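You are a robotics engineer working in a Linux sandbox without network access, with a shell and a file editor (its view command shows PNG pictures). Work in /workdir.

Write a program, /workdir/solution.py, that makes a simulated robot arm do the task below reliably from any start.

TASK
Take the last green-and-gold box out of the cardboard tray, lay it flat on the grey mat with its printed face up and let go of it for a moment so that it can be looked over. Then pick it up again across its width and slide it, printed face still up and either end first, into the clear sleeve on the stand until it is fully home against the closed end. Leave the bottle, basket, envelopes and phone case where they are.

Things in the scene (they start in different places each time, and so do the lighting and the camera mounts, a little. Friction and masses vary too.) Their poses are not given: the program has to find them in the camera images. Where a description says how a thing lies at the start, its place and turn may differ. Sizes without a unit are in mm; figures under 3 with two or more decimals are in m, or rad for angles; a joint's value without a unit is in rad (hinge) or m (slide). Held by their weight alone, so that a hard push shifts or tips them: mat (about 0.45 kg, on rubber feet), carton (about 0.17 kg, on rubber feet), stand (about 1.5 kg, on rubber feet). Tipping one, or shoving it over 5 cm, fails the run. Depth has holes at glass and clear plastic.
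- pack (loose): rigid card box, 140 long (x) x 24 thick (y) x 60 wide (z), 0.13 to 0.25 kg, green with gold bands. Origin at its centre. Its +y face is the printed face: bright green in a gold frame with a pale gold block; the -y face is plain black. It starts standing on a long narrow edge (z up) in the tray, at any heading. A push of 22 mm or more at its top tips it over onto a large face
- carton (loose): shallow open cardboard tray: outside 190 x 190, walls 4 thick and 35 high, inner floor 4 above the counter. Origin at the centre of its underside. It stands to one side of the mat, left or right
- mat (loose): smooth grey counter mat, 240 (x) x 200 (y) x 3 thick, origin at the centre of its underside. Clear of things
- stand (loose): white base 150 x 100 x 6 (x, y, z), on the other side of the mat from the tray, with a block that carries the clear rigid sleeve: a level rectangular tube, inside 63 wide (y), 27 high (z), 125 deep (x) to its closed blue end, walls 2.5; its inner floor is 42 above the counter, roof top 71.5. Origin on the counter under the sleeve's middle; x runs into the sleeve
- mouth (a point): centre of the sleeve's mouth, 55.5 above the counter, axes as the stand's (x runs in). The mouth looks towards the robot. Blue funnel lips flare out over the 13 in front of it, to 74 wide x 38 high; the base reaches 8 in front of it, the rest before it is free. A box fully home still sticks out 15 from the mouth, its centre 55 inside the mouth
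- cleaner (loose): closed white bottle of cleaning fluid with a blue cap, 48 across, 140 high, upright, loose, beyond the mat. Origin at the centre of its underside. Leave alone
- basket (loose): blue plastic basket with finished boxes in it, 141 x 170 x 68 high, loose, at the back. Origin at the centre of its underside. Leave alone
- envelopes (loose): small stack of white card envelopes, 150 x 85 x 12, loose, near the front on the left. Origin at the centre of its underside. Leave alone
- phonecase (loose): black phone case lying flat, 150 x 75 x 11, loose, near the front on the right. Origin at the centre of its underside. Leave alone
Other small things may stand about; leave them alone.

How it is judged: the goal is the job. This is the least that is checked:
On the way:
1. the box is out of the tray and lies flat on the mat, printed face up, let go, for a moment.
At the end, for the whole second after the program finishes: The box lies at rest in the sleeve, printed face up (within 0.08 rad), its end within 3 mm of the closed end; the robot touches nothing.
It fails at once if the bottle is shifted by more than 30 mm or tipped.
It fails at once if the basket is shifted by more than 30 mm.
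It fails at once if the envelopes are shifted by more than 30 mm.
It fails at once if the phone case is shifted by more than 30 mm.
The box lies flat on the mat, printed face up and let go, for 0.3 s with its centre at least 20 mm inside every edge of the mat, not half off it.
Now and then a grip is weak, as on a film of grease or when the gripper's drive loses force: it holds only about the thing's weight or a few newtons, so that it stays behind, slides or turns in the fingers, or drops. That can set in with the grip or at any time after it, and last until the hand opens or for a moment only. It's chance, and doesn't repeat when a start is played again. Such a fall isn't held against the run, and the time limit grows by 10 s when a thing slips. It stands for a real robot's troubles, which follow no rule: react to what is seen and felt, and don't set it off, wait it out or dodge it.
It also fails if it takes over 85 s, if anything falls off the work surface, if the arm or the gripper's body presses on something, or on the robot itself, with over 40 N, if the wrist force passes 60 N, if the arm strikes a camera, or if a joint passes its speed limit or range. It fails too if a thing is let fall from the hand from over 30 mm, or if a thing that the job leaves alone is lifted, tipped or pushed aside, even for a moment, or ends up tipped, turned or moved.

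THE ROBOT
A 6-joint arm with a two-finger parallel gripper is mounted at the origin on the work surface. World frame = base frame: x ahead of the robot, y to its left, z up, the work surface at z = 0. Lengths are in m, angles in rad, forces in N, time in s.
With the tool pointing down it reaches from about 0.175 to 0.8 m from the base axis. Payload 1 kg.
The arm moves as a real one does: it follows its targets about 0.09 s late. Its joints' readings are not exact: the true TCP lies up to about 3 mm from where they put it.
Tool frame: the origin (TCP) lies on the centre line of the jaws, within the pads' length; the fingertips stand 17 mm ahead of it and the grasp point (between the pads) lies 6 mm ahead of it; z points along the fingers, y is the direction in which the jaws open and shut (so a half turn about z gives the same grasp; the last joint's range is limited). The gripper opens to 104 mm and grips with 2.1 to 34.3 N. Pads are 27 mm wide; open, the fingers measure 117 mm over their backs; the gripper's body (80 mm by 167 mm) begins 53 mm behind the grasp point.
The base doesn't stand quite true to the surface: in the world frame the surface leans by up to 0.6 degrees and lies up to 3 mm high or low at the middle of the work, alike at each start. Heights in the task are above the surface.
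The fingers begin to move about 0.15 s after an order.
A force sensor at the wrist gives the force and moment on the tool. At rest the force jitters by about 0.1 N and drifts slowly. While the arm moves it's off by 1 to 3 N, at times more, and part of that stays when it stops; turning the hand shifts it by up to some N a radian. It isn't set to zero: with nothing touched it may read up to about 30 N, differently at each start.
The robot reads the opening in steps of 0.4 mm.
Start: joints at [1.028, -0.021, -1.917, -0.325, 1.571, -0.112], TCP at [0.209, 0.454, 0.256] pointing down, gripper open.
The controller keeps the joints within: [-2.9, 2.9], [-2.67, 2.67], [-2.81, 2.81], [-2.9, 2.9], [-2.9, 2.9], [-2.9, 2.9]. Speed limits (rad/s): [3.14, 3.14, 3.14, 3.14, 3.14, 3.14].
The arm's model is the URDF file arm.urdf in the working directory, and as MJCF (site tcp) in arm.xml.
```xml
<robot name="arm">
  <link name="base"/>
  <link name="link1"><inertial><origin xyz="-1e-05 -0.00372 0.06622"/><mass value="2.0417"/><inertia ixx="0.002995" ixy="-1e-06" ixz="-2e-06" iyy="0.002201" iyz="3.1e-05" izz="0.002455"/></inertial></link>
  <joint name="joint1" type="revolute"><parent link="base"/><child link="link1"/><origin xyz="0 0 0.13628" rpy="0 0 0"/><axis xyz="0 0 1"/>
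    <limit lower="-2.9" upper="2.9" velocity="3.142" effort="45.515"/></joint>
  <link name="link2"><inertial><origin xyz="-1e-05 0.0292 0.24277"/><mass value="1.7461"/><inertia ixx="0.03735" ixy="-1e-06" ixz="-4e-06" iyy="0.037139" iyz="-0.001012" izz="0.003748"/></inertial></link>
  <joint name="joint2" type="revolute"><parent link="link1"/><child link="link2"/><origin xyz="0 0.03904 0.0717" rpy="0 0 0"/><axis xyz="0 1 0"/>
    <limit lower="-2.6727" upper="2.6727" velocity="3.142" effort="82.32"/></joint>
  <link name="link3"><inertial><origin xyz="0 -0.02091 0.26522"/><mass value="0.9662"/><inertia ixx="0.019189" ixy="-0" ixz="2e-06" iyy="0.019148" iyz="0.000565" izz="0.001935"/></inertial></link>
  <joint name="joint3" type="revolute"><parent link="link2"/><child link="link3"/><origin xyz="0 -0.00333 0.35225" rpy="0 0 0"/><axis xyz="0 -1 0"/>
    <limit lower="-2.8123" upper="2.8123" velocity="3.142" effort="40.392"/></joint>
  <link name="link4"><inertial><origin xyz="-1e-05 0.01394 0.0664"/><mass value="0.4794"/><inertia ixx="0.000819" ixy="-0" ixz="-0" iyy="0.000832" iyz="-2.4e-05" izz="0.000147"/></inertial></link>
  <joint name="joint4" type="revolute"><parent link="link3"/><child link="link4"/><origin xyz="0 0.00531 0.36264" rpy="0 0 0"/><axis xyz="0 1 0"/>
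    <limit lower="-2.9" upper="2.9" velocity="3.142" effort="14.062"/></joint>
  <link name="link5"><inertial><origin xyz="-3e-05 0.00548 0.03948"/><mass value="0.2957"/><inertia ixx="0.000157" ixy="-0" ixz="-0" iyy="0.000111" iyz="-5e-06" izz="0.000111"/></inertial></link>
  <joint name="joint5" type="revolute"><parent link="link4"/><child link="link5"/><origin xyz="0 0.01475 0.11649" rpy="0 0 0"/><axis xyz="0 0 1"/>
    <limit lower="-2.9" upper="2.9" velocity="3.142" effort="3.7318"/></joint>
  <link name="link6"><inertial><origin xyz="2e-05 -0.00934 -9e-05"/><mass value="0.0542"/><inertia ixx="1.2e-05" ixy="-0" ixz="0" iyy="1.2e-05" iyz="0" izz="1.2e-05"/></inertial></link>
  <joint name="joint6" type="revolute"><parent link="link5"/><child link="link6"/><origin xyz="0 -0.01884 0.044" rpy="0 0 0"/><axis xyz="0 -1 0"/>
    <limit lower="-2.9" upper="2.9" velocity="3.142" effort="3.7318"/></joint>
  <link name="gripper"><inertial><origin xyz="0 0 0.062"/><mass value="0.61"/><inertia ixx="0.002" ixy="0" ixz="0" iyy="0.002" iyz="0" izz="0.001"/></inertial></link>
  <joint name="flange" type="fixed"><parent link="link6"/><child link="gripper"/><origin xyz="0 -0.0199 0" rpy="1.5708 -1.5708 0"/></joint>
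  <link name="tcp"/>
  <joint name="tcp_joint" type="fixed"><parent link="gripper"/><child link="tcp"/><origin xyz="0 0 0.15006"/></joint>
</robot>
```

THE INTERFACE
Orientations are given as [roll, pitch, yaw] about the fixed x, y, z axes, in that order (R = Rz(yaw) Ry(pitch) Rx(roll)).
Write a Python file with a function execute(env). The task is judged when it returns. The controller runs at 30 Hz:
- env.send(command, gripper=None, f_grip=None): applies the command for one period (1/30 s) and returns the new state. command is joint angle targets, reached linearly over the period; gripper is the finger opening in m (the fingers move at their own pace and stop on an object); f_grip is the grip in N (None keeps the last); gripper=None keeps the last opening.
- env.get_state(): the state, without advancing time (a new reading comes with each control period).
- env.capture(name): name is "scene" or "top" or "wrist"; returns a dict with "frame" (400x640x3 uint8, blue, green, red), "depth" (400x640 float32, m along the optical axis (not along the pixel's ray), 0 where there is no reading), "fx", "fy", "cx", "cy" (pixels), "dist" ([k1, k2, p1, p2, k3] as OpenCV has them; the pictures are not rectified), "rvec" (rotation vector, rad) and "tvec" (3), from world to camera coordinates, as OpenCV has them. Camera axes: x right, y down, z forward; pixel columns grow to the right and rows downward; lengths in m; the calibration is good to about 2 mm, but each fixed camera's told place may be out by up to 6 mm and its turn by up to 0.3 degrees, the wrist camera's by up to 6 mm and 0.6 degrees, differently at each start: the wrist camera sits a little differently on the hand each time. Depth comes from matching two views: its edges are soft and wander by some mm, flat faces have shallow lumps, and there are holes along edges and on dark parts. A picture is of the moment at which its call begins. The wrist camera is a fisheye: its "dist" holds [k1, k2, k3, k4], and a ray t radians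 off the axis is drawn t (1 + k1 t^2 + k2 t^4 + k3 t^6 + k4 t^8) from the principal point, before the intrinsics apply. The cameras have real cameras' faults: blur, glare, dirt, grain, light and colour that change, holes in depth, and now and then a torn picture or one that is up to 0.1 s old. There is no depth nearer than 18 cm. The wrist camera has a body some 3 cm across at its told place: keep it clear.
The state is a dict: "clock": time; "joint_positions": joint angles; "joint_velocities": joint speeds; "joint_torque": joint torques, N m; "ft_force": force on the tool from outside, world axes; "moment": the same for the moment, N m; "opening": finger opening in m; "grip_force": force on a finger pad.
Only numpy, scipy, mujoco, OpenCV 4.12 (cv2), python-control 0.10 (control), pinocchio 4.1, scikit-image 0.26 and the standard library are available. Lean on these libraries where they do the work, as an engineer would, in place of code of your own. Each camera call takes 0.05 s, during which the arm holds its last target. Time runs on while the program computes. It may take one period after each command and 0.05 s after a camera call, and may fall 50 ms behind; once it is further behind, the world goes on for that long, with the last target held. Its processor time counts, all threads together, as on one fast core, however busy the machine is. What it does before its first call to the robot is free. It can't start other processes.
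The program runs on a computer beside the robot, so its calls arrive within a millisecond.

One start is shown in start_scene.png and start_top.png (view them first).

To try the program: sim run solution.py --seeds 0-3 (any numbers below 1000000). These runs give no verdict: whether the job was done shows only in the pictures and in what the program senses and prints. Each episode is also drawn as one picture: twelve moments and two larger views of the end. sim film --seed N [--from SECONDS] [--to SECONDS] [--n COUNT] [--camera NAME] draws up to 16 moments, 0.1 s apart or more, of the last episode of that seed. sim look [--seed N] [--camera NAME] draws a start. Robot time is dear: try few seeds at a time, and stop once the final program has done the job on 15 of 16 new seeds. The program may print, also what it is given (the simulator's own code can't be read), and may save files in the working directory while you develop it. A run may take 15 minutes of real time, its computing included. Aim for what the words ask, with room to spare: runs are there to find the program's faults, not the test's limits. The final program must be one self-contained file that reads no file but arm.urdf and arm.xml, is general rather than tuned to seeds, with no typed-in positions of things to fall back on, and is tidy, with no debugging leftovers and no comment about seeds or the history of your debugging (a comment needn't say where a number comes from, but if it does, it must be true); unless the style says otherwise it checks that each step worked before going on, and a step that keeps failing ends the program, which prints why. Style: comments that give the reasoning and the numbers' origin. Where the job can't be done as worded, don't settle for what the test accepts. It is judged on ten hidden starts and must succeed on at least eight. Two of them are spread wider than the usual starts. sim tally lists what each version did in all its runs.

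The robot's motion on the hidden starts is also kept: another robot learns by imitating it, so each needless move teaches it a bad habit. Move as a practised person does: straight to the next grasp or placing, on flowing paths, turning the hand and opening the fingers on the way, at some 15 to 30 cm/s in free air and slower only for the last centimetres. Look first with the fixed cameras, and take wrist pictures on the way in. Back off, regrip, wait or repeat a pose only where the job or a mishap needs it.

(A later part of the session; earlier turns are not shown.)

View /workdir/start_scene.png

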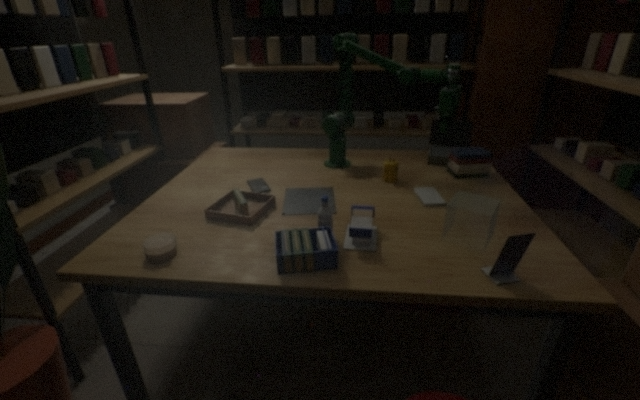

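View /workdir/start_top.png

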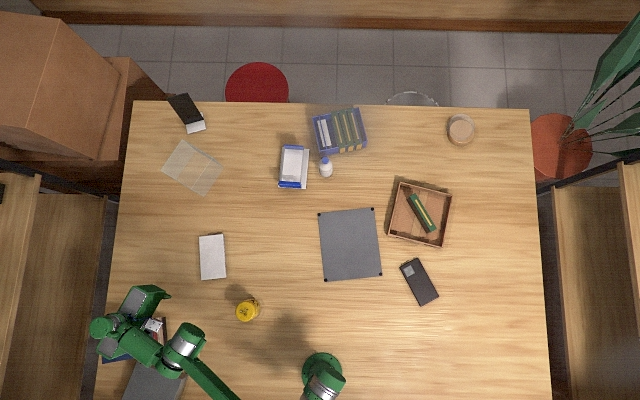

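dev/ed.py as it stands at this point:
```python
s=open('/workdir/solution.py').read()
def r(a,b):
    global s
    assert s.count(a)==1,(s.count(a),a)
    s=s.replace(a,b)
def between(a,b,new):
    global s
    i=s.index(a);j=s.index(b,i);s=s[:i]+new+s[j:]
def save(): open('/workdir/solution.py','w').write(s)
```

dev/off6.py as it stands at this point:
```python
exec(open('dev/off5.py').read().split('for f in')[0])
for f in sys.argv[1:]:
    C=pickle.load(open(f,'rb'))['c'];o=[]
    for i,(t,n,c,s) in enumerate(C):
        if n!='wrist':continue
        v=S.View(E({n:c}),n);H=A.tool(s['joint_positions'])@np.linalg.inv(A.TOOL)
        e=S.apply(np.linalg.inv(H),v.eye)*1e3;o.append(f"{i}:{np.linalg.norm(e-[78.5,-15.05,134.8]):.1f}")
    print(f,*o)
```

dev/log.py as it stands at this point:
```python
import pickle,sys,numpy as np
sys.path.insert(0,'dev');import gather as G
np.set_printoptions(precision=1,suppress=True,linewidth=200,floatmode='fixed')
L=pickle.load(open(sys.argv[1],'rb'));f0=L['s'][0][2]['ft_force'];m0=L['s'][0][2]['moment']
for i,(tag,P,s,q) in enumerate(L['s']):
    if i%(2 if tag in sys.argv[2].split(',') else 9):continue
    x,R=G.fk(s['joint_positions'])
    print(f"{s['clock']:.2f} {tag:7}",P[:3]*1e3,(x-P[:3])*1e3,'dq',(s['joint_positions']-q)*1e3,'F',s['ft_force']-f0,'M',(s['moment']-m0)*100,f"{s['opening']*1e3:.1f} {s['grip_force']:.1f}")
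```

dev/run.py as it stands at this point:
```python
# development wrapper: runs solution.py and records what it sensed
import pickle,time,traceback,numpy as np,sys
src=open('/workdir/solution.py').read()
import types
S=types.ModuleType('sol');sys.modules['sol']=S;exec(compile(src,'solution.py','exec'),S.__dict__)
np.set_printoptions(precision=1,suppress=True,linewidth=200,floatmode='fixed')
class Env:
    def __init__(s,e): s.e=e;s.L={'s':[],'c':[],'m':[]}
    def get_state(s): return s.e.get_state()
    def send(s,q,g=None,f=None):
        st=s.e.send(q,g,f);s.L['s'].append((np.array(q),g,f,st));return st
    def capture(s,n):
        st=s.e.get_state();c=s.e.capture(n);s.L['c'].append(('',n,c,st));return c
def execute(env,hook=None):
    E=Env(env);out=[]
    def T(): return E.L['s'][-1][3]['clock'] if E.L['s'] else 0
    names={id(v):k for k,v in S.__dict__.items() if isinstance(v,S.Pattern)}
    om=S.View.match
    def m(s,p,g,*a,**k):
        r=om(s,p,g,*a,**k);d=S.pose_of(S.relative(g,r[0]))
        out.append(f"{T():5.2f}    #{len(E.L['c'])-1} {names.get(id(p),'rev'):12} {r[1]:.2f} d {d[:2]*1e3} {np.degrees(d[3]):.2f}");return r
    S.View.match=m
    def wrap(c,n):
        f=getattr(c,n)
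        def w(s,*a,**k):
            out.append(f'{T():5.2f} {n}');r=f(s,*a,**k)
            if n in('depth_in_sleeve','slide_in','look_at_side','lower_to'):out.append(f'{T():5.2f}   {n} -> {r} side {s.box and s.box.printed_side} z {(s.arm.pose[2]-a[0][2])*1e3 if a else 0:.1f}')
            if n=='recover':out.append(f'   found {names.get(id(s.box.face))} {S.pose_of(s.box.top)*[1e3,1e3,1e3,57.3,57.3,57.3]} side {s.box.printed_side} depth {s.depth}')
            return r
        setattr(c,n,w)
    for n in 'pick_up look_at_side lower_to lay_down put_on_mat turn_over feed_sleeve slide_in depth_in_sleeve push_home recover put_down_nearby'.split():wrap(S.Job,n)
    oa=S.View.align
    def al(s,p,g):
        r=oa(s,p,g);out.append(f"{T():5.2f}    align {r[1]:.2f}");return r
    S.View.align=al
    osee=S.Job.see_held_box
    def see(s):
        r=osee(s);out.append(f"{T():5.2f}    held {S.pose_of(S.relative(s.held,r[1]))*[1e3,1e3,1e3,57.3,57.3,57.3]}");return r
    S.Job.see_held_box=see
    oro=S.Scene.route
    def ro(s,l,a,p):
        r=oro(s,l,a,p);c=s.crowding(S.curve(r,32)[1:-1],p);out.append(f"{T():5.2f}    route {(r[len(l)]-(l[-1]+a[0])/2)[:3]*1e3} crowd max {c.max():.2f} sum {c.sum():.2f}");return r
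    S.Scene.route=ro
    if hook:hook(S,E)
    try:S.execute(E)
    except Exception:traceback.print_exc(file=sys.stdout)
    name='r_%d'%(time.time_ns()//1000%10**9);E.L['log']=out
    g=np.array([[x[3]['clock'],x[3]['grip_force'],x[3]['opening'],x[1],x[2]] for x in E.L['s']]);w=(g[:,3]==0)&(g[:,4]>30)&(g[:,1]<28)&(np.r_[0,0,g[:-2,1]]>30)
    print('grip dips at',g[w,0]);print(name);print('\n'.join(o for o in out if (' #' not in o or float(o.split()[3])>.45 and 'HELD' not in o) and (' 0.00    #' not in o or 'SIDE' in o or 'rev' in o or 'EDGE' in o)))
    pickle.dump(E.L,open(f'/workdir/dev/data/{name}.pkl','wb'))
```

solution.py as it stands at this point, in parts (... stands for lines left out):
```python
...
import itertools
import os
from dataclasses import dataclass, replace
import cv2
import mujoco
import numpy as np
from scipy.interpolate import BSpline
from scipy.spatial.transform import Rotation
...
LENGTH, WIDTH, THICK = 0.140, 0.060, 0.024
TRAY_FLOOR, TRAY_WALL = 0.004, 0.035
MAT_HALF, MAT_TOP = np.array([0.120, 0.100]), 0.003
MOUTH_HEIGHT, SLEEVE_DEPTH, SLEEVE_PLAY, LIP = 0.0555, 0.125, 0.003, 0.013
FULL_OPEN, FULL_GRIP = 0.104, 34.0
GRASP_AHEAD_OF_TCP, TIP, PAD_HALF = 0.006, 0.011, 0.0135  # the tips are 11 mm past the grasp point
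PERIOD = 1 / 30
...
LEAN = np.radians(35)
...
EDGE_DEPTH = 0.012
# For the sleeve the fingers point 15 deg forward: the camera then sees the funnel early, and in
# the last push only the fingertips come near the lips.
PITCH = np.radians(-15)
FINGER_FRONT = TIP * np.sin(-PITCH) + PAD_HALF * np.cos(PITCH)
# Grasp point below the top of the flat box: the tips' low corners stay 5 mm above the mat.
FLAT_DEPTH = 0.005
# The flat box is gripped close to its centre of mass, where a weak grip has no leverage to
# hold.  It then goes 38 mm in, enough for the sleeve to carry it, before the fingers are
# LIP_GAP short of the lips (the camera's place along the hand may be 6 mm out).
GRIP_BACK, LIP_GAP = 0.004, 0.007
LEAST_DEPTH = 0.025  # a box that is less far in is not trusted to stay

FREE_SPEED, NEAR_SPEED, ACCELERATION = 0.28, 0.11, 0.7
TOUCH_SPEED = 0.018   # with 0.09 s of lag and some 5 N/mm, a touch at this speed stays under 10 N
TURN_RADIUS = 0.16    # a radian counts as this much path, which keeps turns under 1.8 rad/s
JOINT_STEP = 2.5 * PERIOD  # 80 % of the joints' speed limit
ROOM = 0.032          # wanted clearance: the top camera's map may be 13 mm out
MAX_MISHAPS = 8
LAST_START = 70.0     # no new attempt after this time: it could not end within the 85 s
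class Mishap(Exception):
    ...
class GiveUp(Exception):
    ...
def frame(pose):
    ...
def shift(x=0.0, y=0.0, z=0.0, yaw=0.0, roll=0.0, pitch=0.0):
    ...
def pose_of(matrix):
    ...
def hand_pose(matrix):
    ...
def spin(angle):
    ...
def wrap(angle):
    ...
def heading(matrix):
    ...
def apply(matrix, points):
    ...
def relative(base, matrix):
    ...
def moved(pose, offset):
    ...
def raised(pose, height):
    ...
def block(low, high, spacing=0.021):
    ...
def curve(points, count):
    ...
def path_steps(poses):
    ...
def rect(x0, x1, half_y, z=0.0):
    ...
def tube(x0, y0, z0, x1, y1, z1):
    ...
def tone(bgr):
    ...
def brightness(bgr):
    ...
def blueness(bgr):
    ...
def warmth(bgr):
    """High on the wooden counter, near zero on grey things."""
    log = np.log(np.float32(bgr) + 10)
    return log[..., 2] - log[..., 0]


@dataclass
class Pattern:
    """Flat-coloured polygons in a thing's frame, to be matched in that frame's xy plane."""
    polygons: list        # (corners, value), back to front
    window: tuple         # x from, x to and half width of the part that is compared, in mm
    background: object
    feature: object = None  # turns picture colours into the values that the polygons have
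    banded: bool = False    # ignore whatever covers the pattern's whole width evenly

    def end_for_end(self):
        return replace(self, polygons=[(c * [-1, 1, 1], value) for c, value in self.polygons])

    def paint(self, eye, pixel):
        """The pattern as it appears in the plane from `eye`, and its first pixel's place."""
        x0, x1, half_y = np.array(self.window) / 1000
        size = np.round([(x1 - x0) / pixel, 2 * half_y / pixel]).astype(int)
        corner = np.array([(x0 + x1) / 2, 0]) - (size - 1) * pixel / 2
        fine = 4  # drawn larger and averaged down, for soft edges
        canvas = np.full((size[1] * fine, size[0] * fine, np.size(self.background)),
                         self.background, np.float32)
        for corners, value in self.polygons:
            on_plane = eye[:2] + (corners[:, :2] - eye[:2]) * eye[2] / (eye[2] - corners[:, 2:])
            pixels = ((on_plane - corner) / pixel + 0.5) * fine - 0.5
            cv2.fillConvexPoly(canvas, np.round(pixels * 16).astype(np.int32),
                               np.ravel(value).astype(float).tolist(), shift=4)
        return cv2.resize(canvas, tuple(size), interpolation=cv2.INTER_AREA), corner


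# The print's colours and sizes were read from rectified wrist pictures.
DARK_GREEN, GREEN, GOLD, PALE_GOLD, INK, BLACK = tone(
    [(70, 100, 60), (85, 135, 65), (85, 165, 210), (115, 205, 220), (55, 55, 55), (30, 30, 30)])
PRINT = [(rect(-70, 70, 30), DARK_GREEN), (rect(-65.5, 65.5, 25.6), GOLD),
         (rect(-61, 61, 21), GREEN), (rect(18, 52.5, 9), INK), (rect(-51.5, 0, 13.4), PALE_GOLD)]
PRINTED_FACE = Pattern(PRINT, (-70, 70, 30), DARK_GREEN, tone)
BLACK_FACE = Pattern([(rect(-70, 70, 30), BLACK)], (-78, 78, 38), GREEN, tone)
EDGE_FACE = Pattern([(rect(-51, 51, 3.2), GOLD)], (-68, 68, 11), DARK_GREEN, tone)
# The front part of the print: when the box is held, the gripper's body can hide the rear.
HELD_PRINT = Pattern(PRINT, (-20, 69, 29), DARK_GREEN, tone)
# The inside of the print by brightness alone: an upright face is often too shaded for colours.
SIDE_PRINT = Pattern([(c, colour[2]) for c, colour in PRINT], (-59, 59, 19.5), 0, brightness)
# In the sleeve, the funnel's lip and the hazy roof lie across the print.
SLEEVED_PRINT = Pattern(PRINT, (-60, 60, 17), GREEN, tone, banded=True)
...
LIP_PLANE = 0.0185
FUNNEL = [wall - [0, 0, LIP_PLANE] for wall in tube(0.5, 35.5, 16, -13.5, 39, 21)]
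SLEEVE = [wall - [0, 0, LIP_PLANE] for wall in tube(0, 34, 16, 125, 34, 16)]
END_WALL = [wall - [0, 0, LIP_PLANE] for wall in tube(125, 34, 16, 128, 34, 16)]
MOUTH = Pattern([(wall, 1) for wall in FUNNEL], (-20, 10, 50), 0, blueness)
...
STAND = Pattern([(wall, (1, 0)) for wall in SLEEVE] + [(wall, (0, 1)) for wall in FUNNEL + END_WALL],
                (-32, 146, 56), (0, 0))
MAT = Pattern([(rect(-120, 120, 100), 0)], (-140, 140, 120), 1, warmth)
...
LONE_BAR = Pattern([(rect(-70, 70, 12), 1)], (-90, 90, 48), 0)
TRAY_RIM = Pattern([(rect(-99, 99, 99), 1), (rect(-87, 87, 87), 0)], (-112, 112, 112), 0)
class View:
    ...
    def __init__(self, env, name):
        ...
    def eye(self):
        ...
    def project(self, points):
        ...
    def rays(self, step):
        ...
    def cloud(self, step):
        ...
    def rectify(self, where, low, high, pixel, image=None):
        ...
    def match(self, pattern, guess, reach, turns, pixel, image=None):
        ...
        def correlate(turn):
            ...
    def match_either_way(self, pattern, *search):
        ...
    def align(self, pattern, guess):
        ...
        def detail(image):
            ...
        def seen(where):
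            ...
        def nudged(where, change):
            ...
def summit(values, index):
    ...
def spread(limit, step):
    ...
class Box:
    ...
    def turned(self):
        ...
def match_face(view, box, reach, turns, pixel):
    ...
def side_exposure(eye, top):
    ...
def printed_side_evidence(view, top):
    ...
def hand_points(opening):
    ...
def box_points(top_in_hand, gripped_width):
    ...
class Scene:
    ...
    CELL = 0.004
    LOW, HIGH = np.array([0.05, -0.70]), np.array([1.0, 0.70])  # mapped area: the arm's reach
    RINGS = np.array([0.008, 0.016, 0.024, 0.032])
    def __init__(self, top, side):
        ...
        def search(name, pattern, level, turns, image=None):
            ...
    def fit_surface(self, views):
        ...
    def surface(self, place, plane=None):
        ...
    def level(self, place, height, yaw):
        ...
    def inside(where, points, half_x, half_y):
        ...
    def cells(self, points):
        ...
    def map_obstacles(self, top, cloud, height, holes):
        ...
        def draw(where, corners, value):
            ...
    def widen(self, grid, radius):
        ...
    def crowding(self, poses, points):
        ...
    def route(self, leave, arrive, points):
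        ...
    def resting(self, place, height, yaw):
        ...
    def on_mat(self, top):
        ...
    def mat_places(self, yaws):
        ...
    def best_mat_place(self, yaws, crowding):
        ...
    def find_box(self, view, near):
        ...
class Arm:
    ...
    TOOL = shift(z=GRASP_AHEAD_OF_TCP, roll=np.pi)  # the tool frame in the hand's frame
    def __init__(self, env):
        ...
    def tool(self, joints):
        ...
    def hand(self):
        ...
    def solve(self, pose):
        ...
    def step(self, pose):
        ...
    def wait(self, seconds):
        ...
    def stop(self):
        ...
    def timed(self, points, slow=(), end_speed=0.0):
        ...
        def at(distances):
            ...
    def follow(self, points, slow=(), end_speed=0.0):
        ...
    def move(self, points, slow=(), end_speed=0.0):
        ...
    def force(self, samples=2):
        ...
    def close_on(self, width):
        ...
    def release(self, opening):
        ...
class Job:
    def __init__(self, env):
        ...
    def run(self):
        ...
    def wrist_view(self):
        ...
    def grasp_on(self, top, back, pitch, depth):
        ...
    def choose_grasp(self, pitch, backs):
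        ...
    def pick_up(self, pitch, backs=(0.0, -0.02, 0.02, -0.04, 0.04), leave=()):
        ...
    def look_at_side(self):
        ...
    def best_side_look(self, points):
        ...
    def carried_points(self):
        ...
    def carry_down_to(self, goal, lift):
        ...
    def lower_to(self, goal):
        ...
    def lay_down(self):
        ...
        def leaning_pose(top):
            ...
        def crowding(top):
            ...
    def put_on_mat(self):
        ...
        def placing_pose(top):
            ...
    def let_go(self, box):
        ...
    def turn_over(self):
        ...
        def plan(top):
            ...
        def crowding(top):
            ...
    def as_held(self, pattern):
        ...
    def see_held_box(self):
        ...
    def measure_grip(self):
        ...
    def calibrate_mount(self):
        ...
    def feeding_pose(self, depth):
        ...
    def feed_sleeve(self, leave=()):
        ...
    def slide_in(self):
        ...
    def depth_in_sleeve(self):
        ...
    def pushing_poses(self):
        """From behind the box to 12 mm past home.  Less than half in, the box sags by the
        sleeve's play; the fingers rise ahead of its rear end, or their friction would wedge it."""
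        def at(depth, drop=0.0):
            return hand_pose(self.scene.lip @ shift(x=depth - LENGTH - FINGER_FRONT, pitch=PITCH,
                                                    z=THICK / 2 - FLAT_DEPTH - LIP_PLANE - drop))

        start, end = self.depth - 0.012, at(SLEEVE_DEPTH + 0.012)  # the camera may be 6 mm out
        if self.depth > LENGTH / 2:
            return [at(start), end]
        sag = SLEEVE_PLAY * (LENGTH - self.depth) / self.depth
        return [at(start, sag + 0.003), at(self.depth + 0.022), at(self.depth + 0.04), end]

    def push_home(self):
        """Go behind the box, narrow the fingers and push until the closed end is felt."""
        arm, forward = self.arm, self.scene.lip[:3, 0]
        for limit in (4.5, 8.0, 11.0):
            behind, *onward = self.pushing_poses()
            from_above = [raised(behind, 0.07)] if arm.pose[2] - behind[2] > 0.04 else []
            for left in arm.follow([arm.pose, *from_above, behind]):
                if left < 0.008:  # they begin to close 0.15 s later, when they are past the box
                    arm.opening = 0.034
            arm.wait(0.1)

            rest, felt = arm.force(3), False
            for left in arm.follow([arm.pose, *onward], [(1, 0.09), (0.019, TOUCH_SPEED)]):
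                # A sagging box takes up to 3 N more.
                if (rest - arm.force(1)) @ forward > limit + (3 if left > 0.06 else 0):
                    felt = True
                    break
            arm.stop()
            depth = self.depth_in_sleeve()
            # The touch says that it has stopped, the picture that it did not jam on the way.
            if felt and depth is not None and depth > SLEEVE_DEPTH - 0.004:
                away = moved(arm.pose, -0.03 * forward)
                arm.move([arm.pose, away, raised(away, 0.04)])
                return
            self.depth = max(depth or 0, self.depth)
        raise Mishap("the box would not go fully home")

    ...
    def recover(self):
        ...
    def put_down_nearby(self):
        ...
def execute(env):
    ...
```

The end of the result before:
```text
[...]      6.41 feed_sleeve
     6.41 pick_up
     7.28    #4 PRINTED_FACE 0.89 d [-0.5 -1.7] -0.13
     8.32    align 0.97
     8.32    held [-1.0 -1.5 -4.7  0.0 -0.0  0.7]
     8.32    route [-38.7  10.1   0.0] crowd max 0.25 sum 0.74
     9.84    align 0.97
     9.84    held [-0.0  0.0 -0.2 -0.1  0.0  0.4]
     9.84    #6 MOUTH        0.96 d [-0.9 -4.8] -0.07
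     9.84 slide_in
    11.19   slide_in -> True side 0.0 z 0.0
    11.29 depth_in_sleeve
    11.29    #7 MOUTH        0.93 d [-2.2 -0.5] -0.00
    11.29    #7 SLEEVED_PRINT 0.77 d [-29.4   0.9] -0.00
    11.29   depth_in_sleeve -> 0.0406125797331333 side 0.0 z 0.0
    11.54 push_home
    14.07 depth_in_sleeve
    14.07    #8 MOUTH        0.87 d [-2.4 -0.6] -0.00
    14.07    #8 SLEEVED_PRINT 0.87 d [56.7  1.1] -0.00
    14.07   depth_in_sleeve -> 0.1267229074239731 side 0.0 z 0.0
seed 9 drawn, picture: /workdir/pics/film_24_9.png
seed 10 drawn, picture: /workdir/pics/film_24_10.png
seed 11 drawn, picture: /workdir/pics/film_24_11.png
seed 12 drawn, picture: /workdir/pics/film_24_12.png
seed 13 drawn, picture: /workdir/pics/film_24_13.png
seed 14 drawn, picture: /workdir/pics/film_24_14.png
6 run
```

```bash
cd /workdir; rm dev/data/r_926520150.pkl; cat > dev/push.py <<'E'
exec(open('dev/off5.py').read().split('for f in')[0])
L=pickle.load(open(f'dev/data/{sys.argv[1]}.pkl','rb'));a,b=map(float,sys.argv[2:4]);F0=None
for q,g,f,s in L['s']:
    if a<=s['clock']<=b:
        H=A.tool(s['joint_positions'])@np.linalg.inv(A.TOOL);C=A.tool(q)@np.linalg.inv(A.TOOL)
        if F0 is None:F0=s['ft_force'];R=S.shift(yaw=S.heading(H))[:3,:3];p=H[:3,3]
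        print(f"{s['clock']:.2f}",(C[:3,3]-p)@R*1e3,(H[:3,3]-p)@R*1e3,(s['ft_force']-F0)@R,f"{s['opening']*1e3:.1f} {s['grip_force']:.1f}")
E
python dev/push.py r_879441611 11.4 12.0; echo; python dev/push.py r_879013029 13.3 14.7;echo; python dev/push.py r_883330156 13.1 14; sim film --seed 13 --from 2.8 --to 5.2 --n 4 --camera wrist; sim film --seed 10 --from 12.3 --to 14.6 --n 8 --camera scene
```

```text
11.40 [-4.2  2.2 -0.4] [0.0 0.0 0.0] [0.0 0.0 0.0] 86.1 0.0
11.43 [-4.8  2.2 -0.4] [-2.2  0.1 -0.2] [-0.3  0.7  0.4] 86.1 0.0
11.47 [-4.8  2.2 -0.4] [-3.7  0.3 -0.4] [0.1 0.3 0.9] 85.0 0.0
11.50 [-4.8  2.2 -0.4] [-4.5  0.6 -0.5] [-0.1  0.2  0.4] 79.8 0.0
11.53 [-4.8  2.2 -0.4] [-4.8  0.7 -0.4] [0.3 0.5 0.3] 72.3 0.0
11.57 [-4.2  2.2 -0.2] [-4.9  1.0 -0.4] [-0.1  0.5  0.2] 63.8 0.0
11.60 [-3.2  2.2  0.1] [-4.7  1.2 -0.3] [-0.1  0.2  0.3] 54.9 0.0
11.63 [-1.4  2.2  0.6] [-4.6  1.4 -0.3] [-0.3  0.4 -0.0] 45.6 0.0
11.67 [1.2 2.2 1.5] [-4.2  1.7 -0.4] [-0.9  0.8 -0.9] 39.7 0.0
11.70 [4.1 2.2 2.3] [-2.9  1.7  0.3] [-1.0  0.2 -0.7] 36.7 0.0
11.73 [7.0 2.2 3.2] [-0.5  1.7  1.5] [ 0.1  1.0 -0.5] 35.2 0.0
11.77 [9.9 2.2 4.1] [2.3 1.7 2.6] [ 0.6  0.6 -0.0] 34.9 0.0
11.80 [12.8  2.3  4.9] [5.2 1.7 3.7] [0.1 1.8 0.3] 34.5 0.0
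11.83 [15.7  2.3  5.7] [7.9 1.5 4.5] [-2.1  1.3  1.1] 34.1 1.0
11.87 [18.6  2.3  6.5] [10.1  1.3  4.8] [-4.7  0.6  2.7] 34.1 2.2
11.90 [21.5  2.3  7.3] [12.3  1.0  5.1] [-7.3  0.9  3.3] 34.1 3.5
11.93 [24.4  2.3  8.0] [14.9  0.9  5.7] [-7.5  1.1  3.5] 34.1 3.5
11.97 [14.9  0.9  5.7] [18.2  1.1  6.8] [-1.4  0.0  1.2] 34.1 1.1

13.30 [-5.5  0.2 -0.6] [0.0 0.0 0.0] [0.0 0.0 0.0] 86.1 0.0
13.33 [-6.1  0.2 -0.6] [-2.3  0.0 -0.3] [-0.0  0.2 -0.8] 86.1 0.0
13.37 [-6.1  0.2 -0.6] [-3.8 -0.0 -0.4] [-0.4  0.6 -0.2] 85.0 0.0
13.40 [-6.1  0.2 -0.6] [-4.8 -0.0 -0.5] [-0.2  0.6 -0.4] 79.8 0.0
13.43 [-6.1  0.2 -0.6] [-5.2  0.0 -0.5] [ 0.0  0.4 -0.4] 72.3 0.0
13.47 [-5.5  0.2 -0.4] [-5.4  0.0 -0.5] [ 0.3  0.2 -0.3] 63.8 0.0
13.50 [-4.6  0.2 -0.2] [-5.4  0.1 -0.4] [ 0.4  0.6 -0.3] 54.9 0.0
13.53 [-2.7  0.2  0.4] [-5.4  0.1 -0.4] [ 0.1  0.5 -0.2] 45.6 0.0
13.57 [-0.2  0.2  1.2] [-5.1  0.1 -0.5] [-0.1  0.2 -0.8] 39.7 0.0
13.60 [2.7 0.2 2.0] [-3.9  0.3  0.1] [-0.4 -0.1 -0.5] 36.7 0.0
13.63 [5.6 0.2 2.9] [-1.6  0.4  1.1] [-0.3  0.1  0.1] 35.2 0.0
13.67 [8.5 0.2 3.7] [1.1 0.5 2.2] [-0.0  0.7 -0.6] 34.9 0.0
13.70 [11.3  0.2  4.5] [4.0 0.6 3.2] [-0.1  0.9 -0.4] 34.5 0.0
13.73 [14.2  0.2  5.3] [6.6 0.7 3.8] [-3.3  0.5  0.0] 34.1 1.6
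13.77 [17.1  0.2  6.0] [8.6 1.0 3.9] [-8.5  0.1  3.0] 34.1 4.2
13.80 [8.6 1.0 3.9] [10.2  1.2  3.9] [-13.0  -0.3   5.5] 34.1 6.5
13.88 [8.0 1.0 3.7] [10.7  1.1  4.6] [ 0.1  0.4 -0.4] 34.1 0.0
13.92 [7.2 0.9 3.5] [10.0  1.0  4.3] [ 0.2  0.4 -0.1] 34.1 0.0
13.95 [5.5 0.8 2.9] [9.4 0.9 4.0] [ 0.1  0.7 -0.5] 34.1 0.0
13.98 [3.1 0.7 2.2] [8.5 0.7 3.8] [-0.0  0.5 -0.1] 34.1 0.0
14.02 [0.2 0.5 1.3] [7.0 0.6 3.4] [ 0.2  0.6 -0.9] 34.1 0.0
14.05 [-2.2  0.4  0.5] [4.9 0.4 2.7] [-0.0  0.7 -0.6] 34.1 0.0
14.08 [-3.9  0.3  0.0] [2.4 0.1 1.8] [-0.6 -0.2 -0.5] 34.1 0.0
14.12 [-4.7  0.2 -0.2] [-0.2 -0.0  0.9] [0.0 0.5 0.1] 34.1 0.0
14.15 [-5.4  0.2 -0.4] [-2.3  0.1  0.1] [-0.4  0.6 -0.6] 34.1 0.0
14.18 [-5.4  0.2 -0.4] [-3.8 -0.1 -0.4] [ 0.0 -0.1 -0.8] 34.1 0.0
14.22 [-5.4  0.2 -0.4] [-4.6 -0.0 -0.6] [-0.2  0.4 -0.7] 34.1 0.0
14.25 [-5.4  0.2 -0.4] [-5.0  0.0 -0.6] [ 0.2  0.4 -0.5] 34.1 0.0
14.28 [-4.7  0.2 -0.3] [-5.1  0.0 -0.6] [ 0.1  0.6 -0.2] 34.1 0.0
14.32 [-3.8  0.2  0.0] [-5.1  0.0 -0.5] [ 0.2  0.9 -0.1] 34.1 0.0
14.35 [-1.9  0.2  0.6] [-5.1  0.1 -0.6] [-0.2  0.7 -0.4] 34.1 0.0
14.38 [0.7 0.2 1.4] [-4.7  0.1 -0.5] [-0.8  0.8 -0.8] 34.1 0.0
14.42 [3.6 0.2 2.2] [-3.3  0.3  0.2] [-1.6  0.6 -0.8] 34.1 0.0
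14.45 [6.5 0.2 3.0] [-1.0  0.5  1.2] [-0.6  0.0 -0.6] 34.1 0.0
14.48 [9.4 0.2 3.9] [1.8 0.5 2.3] [-0.0  0.2 -0.8] 34.1 0.0
14.52 [12.3  0.2  4.7] [4.8 0.6 3.3] [-0.3  0.4 -0.3] 34.1 0.0
14.55 [15.2  0.2  5.4] [7.8 0.6 4.2] [-0.7  0.4 -0.7] 34.1 0.0
14.58 [18.2  0.2  6.2] [10.8  0.7  5.1] [ 0.3  0.2 -0.6] 34.1 0.0
14.62 [21.1  0.2  6.9] [13.2  0.8  5.3] [-4.0  0.3  0.5] 34.1 2.2
14.65 [24.0  0.2  7.6] [15.4  0.9  5.5] [-8.0  0.3  3.4] 34.1 3.8
14.68 [27.0  0.2  8.3] [17.9  1.0  6.0] [-8.4  0.6  4.0] 34.1 4.1

13.12 [-0.8 -0.7  0.4] [0.0 0.0 0.0] [0.0 0.0 0.0] 85.0 0.0
13.16 [-0.8 -0.7  0.4] [-0.7 -0.1  0.0] [ 0.1  0.1 -0.3] 79.8 0.0
13.19 [-0.8 -0.7  0.4] [-1.0 -0.2  0.1] [ 0.6 -0.0 -0.3] 72.3 0.0
13.22 [-0.2 -0.7  0.6] [-0.9 -0.3  0.2] [ 0.4  0.1 -0.3] 63.8 0.0
13.26 [ 0.8 -0.7  0.9] [-1.0 -0.3  0.3] [ 0.4  0.2 -0.2] 54.9 0.0
13.29 [ 2.6 -0.8  1.4] [-0.9 -0.4  0.3] [ 0.2  0.2 -0.2] 45.6 0.0
13.32 [ 5.3 -0.8  2.2] [-0.3 -0.7  0.2] [ 0.3  0.2 -0.8] 39.7 0.0
13.36 [ 8.2 -0.8  3.1] [ 1.0 -1.0  0.8] [ 0.3  0.4 -0.9] 36.7 0.0
13.39 [11.1 -0.8  3.9] [ 3.3 -0.9  1.9] [ 0.1  0.0 -0.4] 35.2 0.0
13.43 [14.0 -0.8  4.7] [ 6.1 -0.7  3.2] [ 1.1  0.3 -0.9] 34.9 0.0
13.46 [16.9 -0.8  5.5] [ 9.2 -0.6  4.4] [ 0.3  0.4 -0.5] 34.5 0.0
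13.49 [19.8 -0.8  6.3] [12.0 -0.4  5.2] [-1.2 -0.7  0.1] 34.1 0.6
13.53 [22.7 -0.8  7.0] [14.4 -0.3  5.7] [-2.3 -0.9  0.8] 34.1 1.1
13.56 [25.6 -0.8  7.8] [17.2 -0.2  6.3] [-2.6 -0.7  1.0] 34.1 1.3
13.59 [28.6 -0.8  8.4] [20.3 -0.3  7.1] [-1.6 -0.1  0.4] 34.1 0.7
13.62 [31.5 -0.8  9.1] [23.7 -0.5  7.9] [-0.5  0.1 -0.6] 34.1 0.2
13.66 [34.5 -0.8  9.7] [27.1 -0.7  8.7] [ 0.2 -0.9 -0.5] 34.1 0.2
13.69 [37.5 -0.8 10.2] [30.2 -0.8  9.3] [-0.1 -0.1 -0.3] 34.1 0.2
13.72 [40.5 -0.8 10.5] [33.3 -0.8  9.9] [-0.4  0.1  0.0] 34.1 0.2
13.76 [43.5 -0.9 10.6] [36.3 -0.9 10.4] [-0.7  0.3  0.0] 34.1 0.2
13.79 [46.5 -0.9 10.6] [39.4 -0.9 10.7] [-0.7  0.7  0.3] 34.1 0.2
13.82 [49.5 -0.9 10.6] [42.5 -0.9 10.9] [-0.7  0.5 -0.2] 34.1 0.2
13.86 [52.6 -0.9 10.6] [45.5 -0.9 11.0] [ 0.3  0.3 -0.5] 34.1 0.2
13.89 [55.6 -0.9 10.6] [48.5 -0.9 10.9] [ 0.8  0.2 -0.4] 34.1 0.3
13.93 [58.6 -0.9 10.6] [51.5 -0.9 10.9] [-0.1  0.5 -0.2] 34.1 0.3
13.96 [61.6 -0.9 10.6] [54.5 -0.9 10.9] [ 0.1  0.3 -0.3] 34.1 0.3
13.99 [64.6 -0.9 10.6] [57.5 -0.8 10.9] [0.1 0.2 1.0] 34.1 0.4
picture: /workdir/pics/part_0_13.png
picture: /workdir/pics/part_1_10.png
```

View /workdir/pics/part_0_13.png

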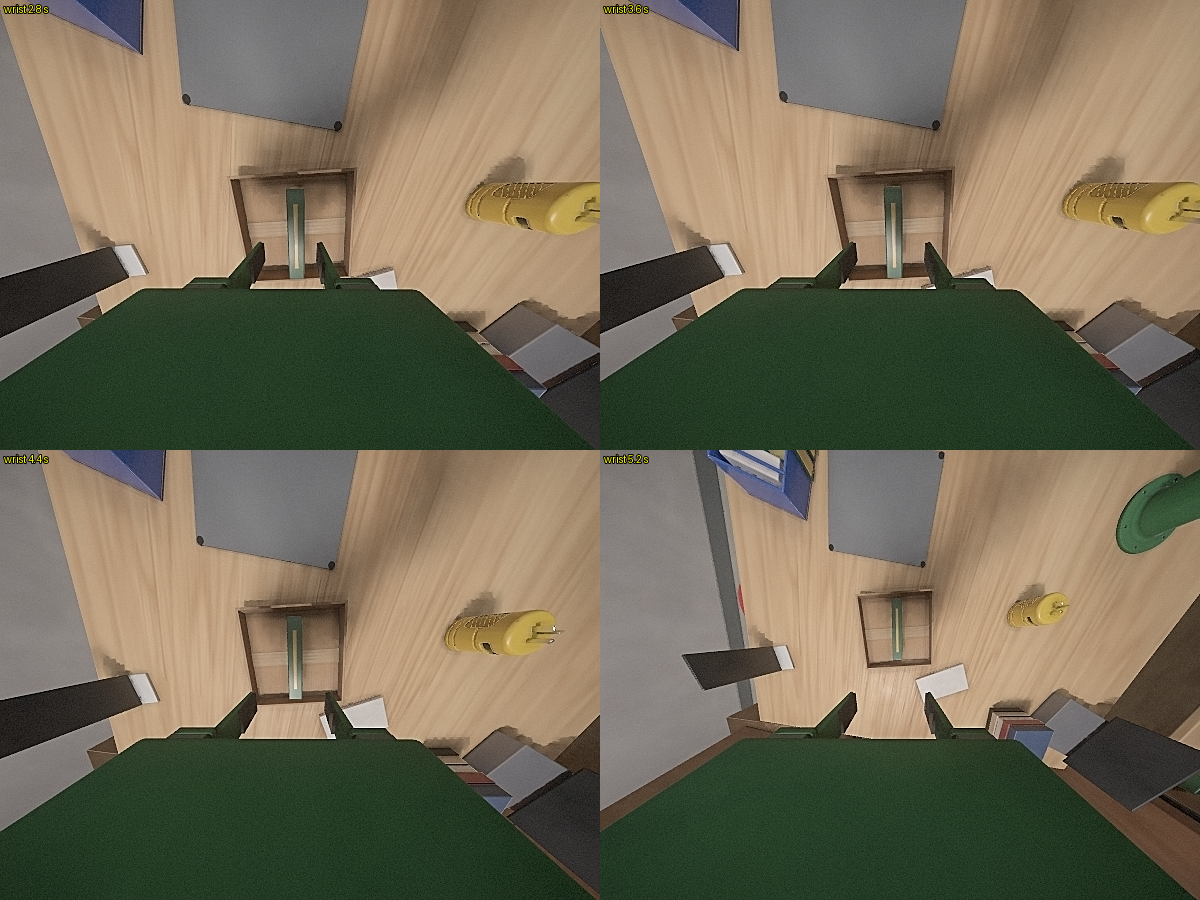

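```bash
cd /workdir; python - <<'E'
import sys;sys.path.insert(0,'dev');from ed import *
r("rect(-65.5, 65.5, 25.6)","rect(-64.4, 64.4, 25.2)")
r("(rect(-61, 61, 21), GREEN), (rect(18, 52.5, 9), INK), (rect(-51.5, 0, 13.4), PALE_GOLD)","(rect(-60, 60, 20.7), GREEN), (rect(17.8, 51.6, 9), INK), (rect(-50.4, 0, 13.2), PALE_GOLD)")
r("rect(-51, 51, 3.2)","rect(-50.4, 50.4, 3.1)")
r("""        sleeve's play; the fingers rise ahead of its rear end, or their friction would wedge it.\"\"\"""",
"""        sleeve's play and its rear end rises as it goes in.  Friction that held it down would
        wedge it, and the arm's flex dips the fingers, so they start low and rise faster than it.\"\"\"""")
r("[at(start, sag + 0.003), at(self.depth + 0.022), at(self.depth + 0.04), end]","[at(start, sag + 0.016), at(self.depth + 0.02, 0.003), at(self.depth + 0.045), end]")
r("""            for left in arm.follow([arm.pose, *onward], [(1, 0.09), (0.019, TOUCH_SPEED)]):""","""            for left in arm.follow([arm.pose, *onward], [(1, 0.07), (0.018, TOUCH_SPEED)]):""")
r("GRIP_BACK, LIP_GAP = 0.004, 0.007","GRIP_BACK, LIP_GAP = 0.006, 0.007")
r("It then goes 38 mm in","It then goes 40 mm in")
save()
E
sed -i "s/    pickle.dump(E.L/    E.L['c']=E.L['c'][:24];pickle.dump(E.L/" dev/run.py
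cat > dev/short.py <<'E'
exec(open('/workdir/dev/run.py').read().replace('def execute(','def run('))
def execute(env):
    S.MAX_MISHAPS=1;run(env)
E
sim run dev/short.py --seeds 13 | head -12; sim run dev/run.py --seeds 9-10 | grep -v "  #"
```

```text
seed 13: ran (8.1 s, 0.18 s of it while the program computed)
  peaks (forces smoothed over 0.04 s; joint_speed as a share of its limit): {'wrist_N': 1.35, 'joint_speed': 0.35}
  printed:
    3.1 s: the box does not lie as expected
    6.8 s: the box does not lie as expected
    Stopped: 2 steps went wrong; the last: the box does not lie as expected.
    grip dips at []
    r_989061370
     0.00    #2 EDGE_FACE    0.61 d [-2.9  4.5] -0.92
     0.00    #2 rev          0.55 d [-1.3  0.4] 0.00
     0.00 lay_down
     0.00 pick_up
seed 9: ran (15.78 s, 0.2 s of it while the program computed)
  peaks (forces smoothed over 0.04 s; joint_speed as a share of its limit): {'wrist_N': 10.73, 'joint_speed': 0.56}
  printed:
    The box is home in the sleeve.
    grip dips at []
    r_8559787
     0.00 lay_down
     0.00 pick_up
     0.00    route [0.0 0.0 0.0] crowd max 0.00 sum 0.00
     3.40    route [ 75.1 -27.6 120.0] crowd max 0.25 sum 0.58
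     5.43 lower_to
     5.90   lower_to -> None side -1.0 z 1.1
     6.43 feed_sleeve
     6.43 pick_up
     8.35    align 0.97
     8.35    held [ 0.6 -2.6  4.4  0.1  0.0  0.7]
     8.35    route [0.0 0.0 0.0] crowd max 0.06 sum 0.12
     9.47    align 0.97
     9.47    held [-0.0 -0.0 -0.1 -0.0  0.0  0.5]
     9.47 slide_in
    10.68   slide_in -> True side 0.0 z 0.0
    10.78 depth_in_sleeve
    10.78   depth_in_sleeve -> 0.03780236424505713 side 0.0 z 0.0
    11.03 push_home
    13.87 depth_in_sleeve
    13.87   depth_in_sleeve -> 0.1254603272974491 side 0.0 z 0.0
seed 10: ran (17.36 s, 0.19 s of it while the program computed)
  peaks (forces smoothed over 0.04 s; joint_speed as a share of its limit): {'wrist_N': 13.03, 'joint_speed': 0.48}
  printed:
    The box is home in the sleeve.
    grip dips at []
    r_9403641
     0.00 lay_down
     0.00 pick_up
     0.00    route [0.0 0.0 0.0] crowd max 0.00 sum 0.00
     2.61 look_at_side
     2.61   look_at_side -> None side 1.1506424926662817 z 0.0
     4.78    route [-36.6 -16.2   0.0] crowd max 0.06 sum 0.19
     6.64 lower_to
     7.24   lower_to -> None side 1.1506424926662817 z -0.8
     7.78 feed_sleeve
     7.78 pick_up
     9.69    align 0.96
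     9.69    held [-0.1  0.8 -5.1  0.2  0.0  1.1]
     9.69    route [0.0 0.0 0.0] crowd max 0.06 sum 0.12
    10.91    align 0.96
    10.91    held [-0.1  2.9 -1.1 -0.2  0.0 -0.6]
    10.91 slide_in
    12.22   slide_in -> True side 0.0 z 0.0
    12.32 depth_in_sleeve
    12.32   depth_in_sleeve -> 0.040367949694395104 side 0.0 z 0.0
    12.57 push_home
    15.44 depth_in_sleeve
    15.44   depth_in_sleeve -> 0.12533854711055759 side 0.0 z 0.0
seed 9 drawn, picture: /workdir/pics/film_27_9.png
seed 10 drawn, picture: /workdir/pics/film_27_10.png
2 run
```

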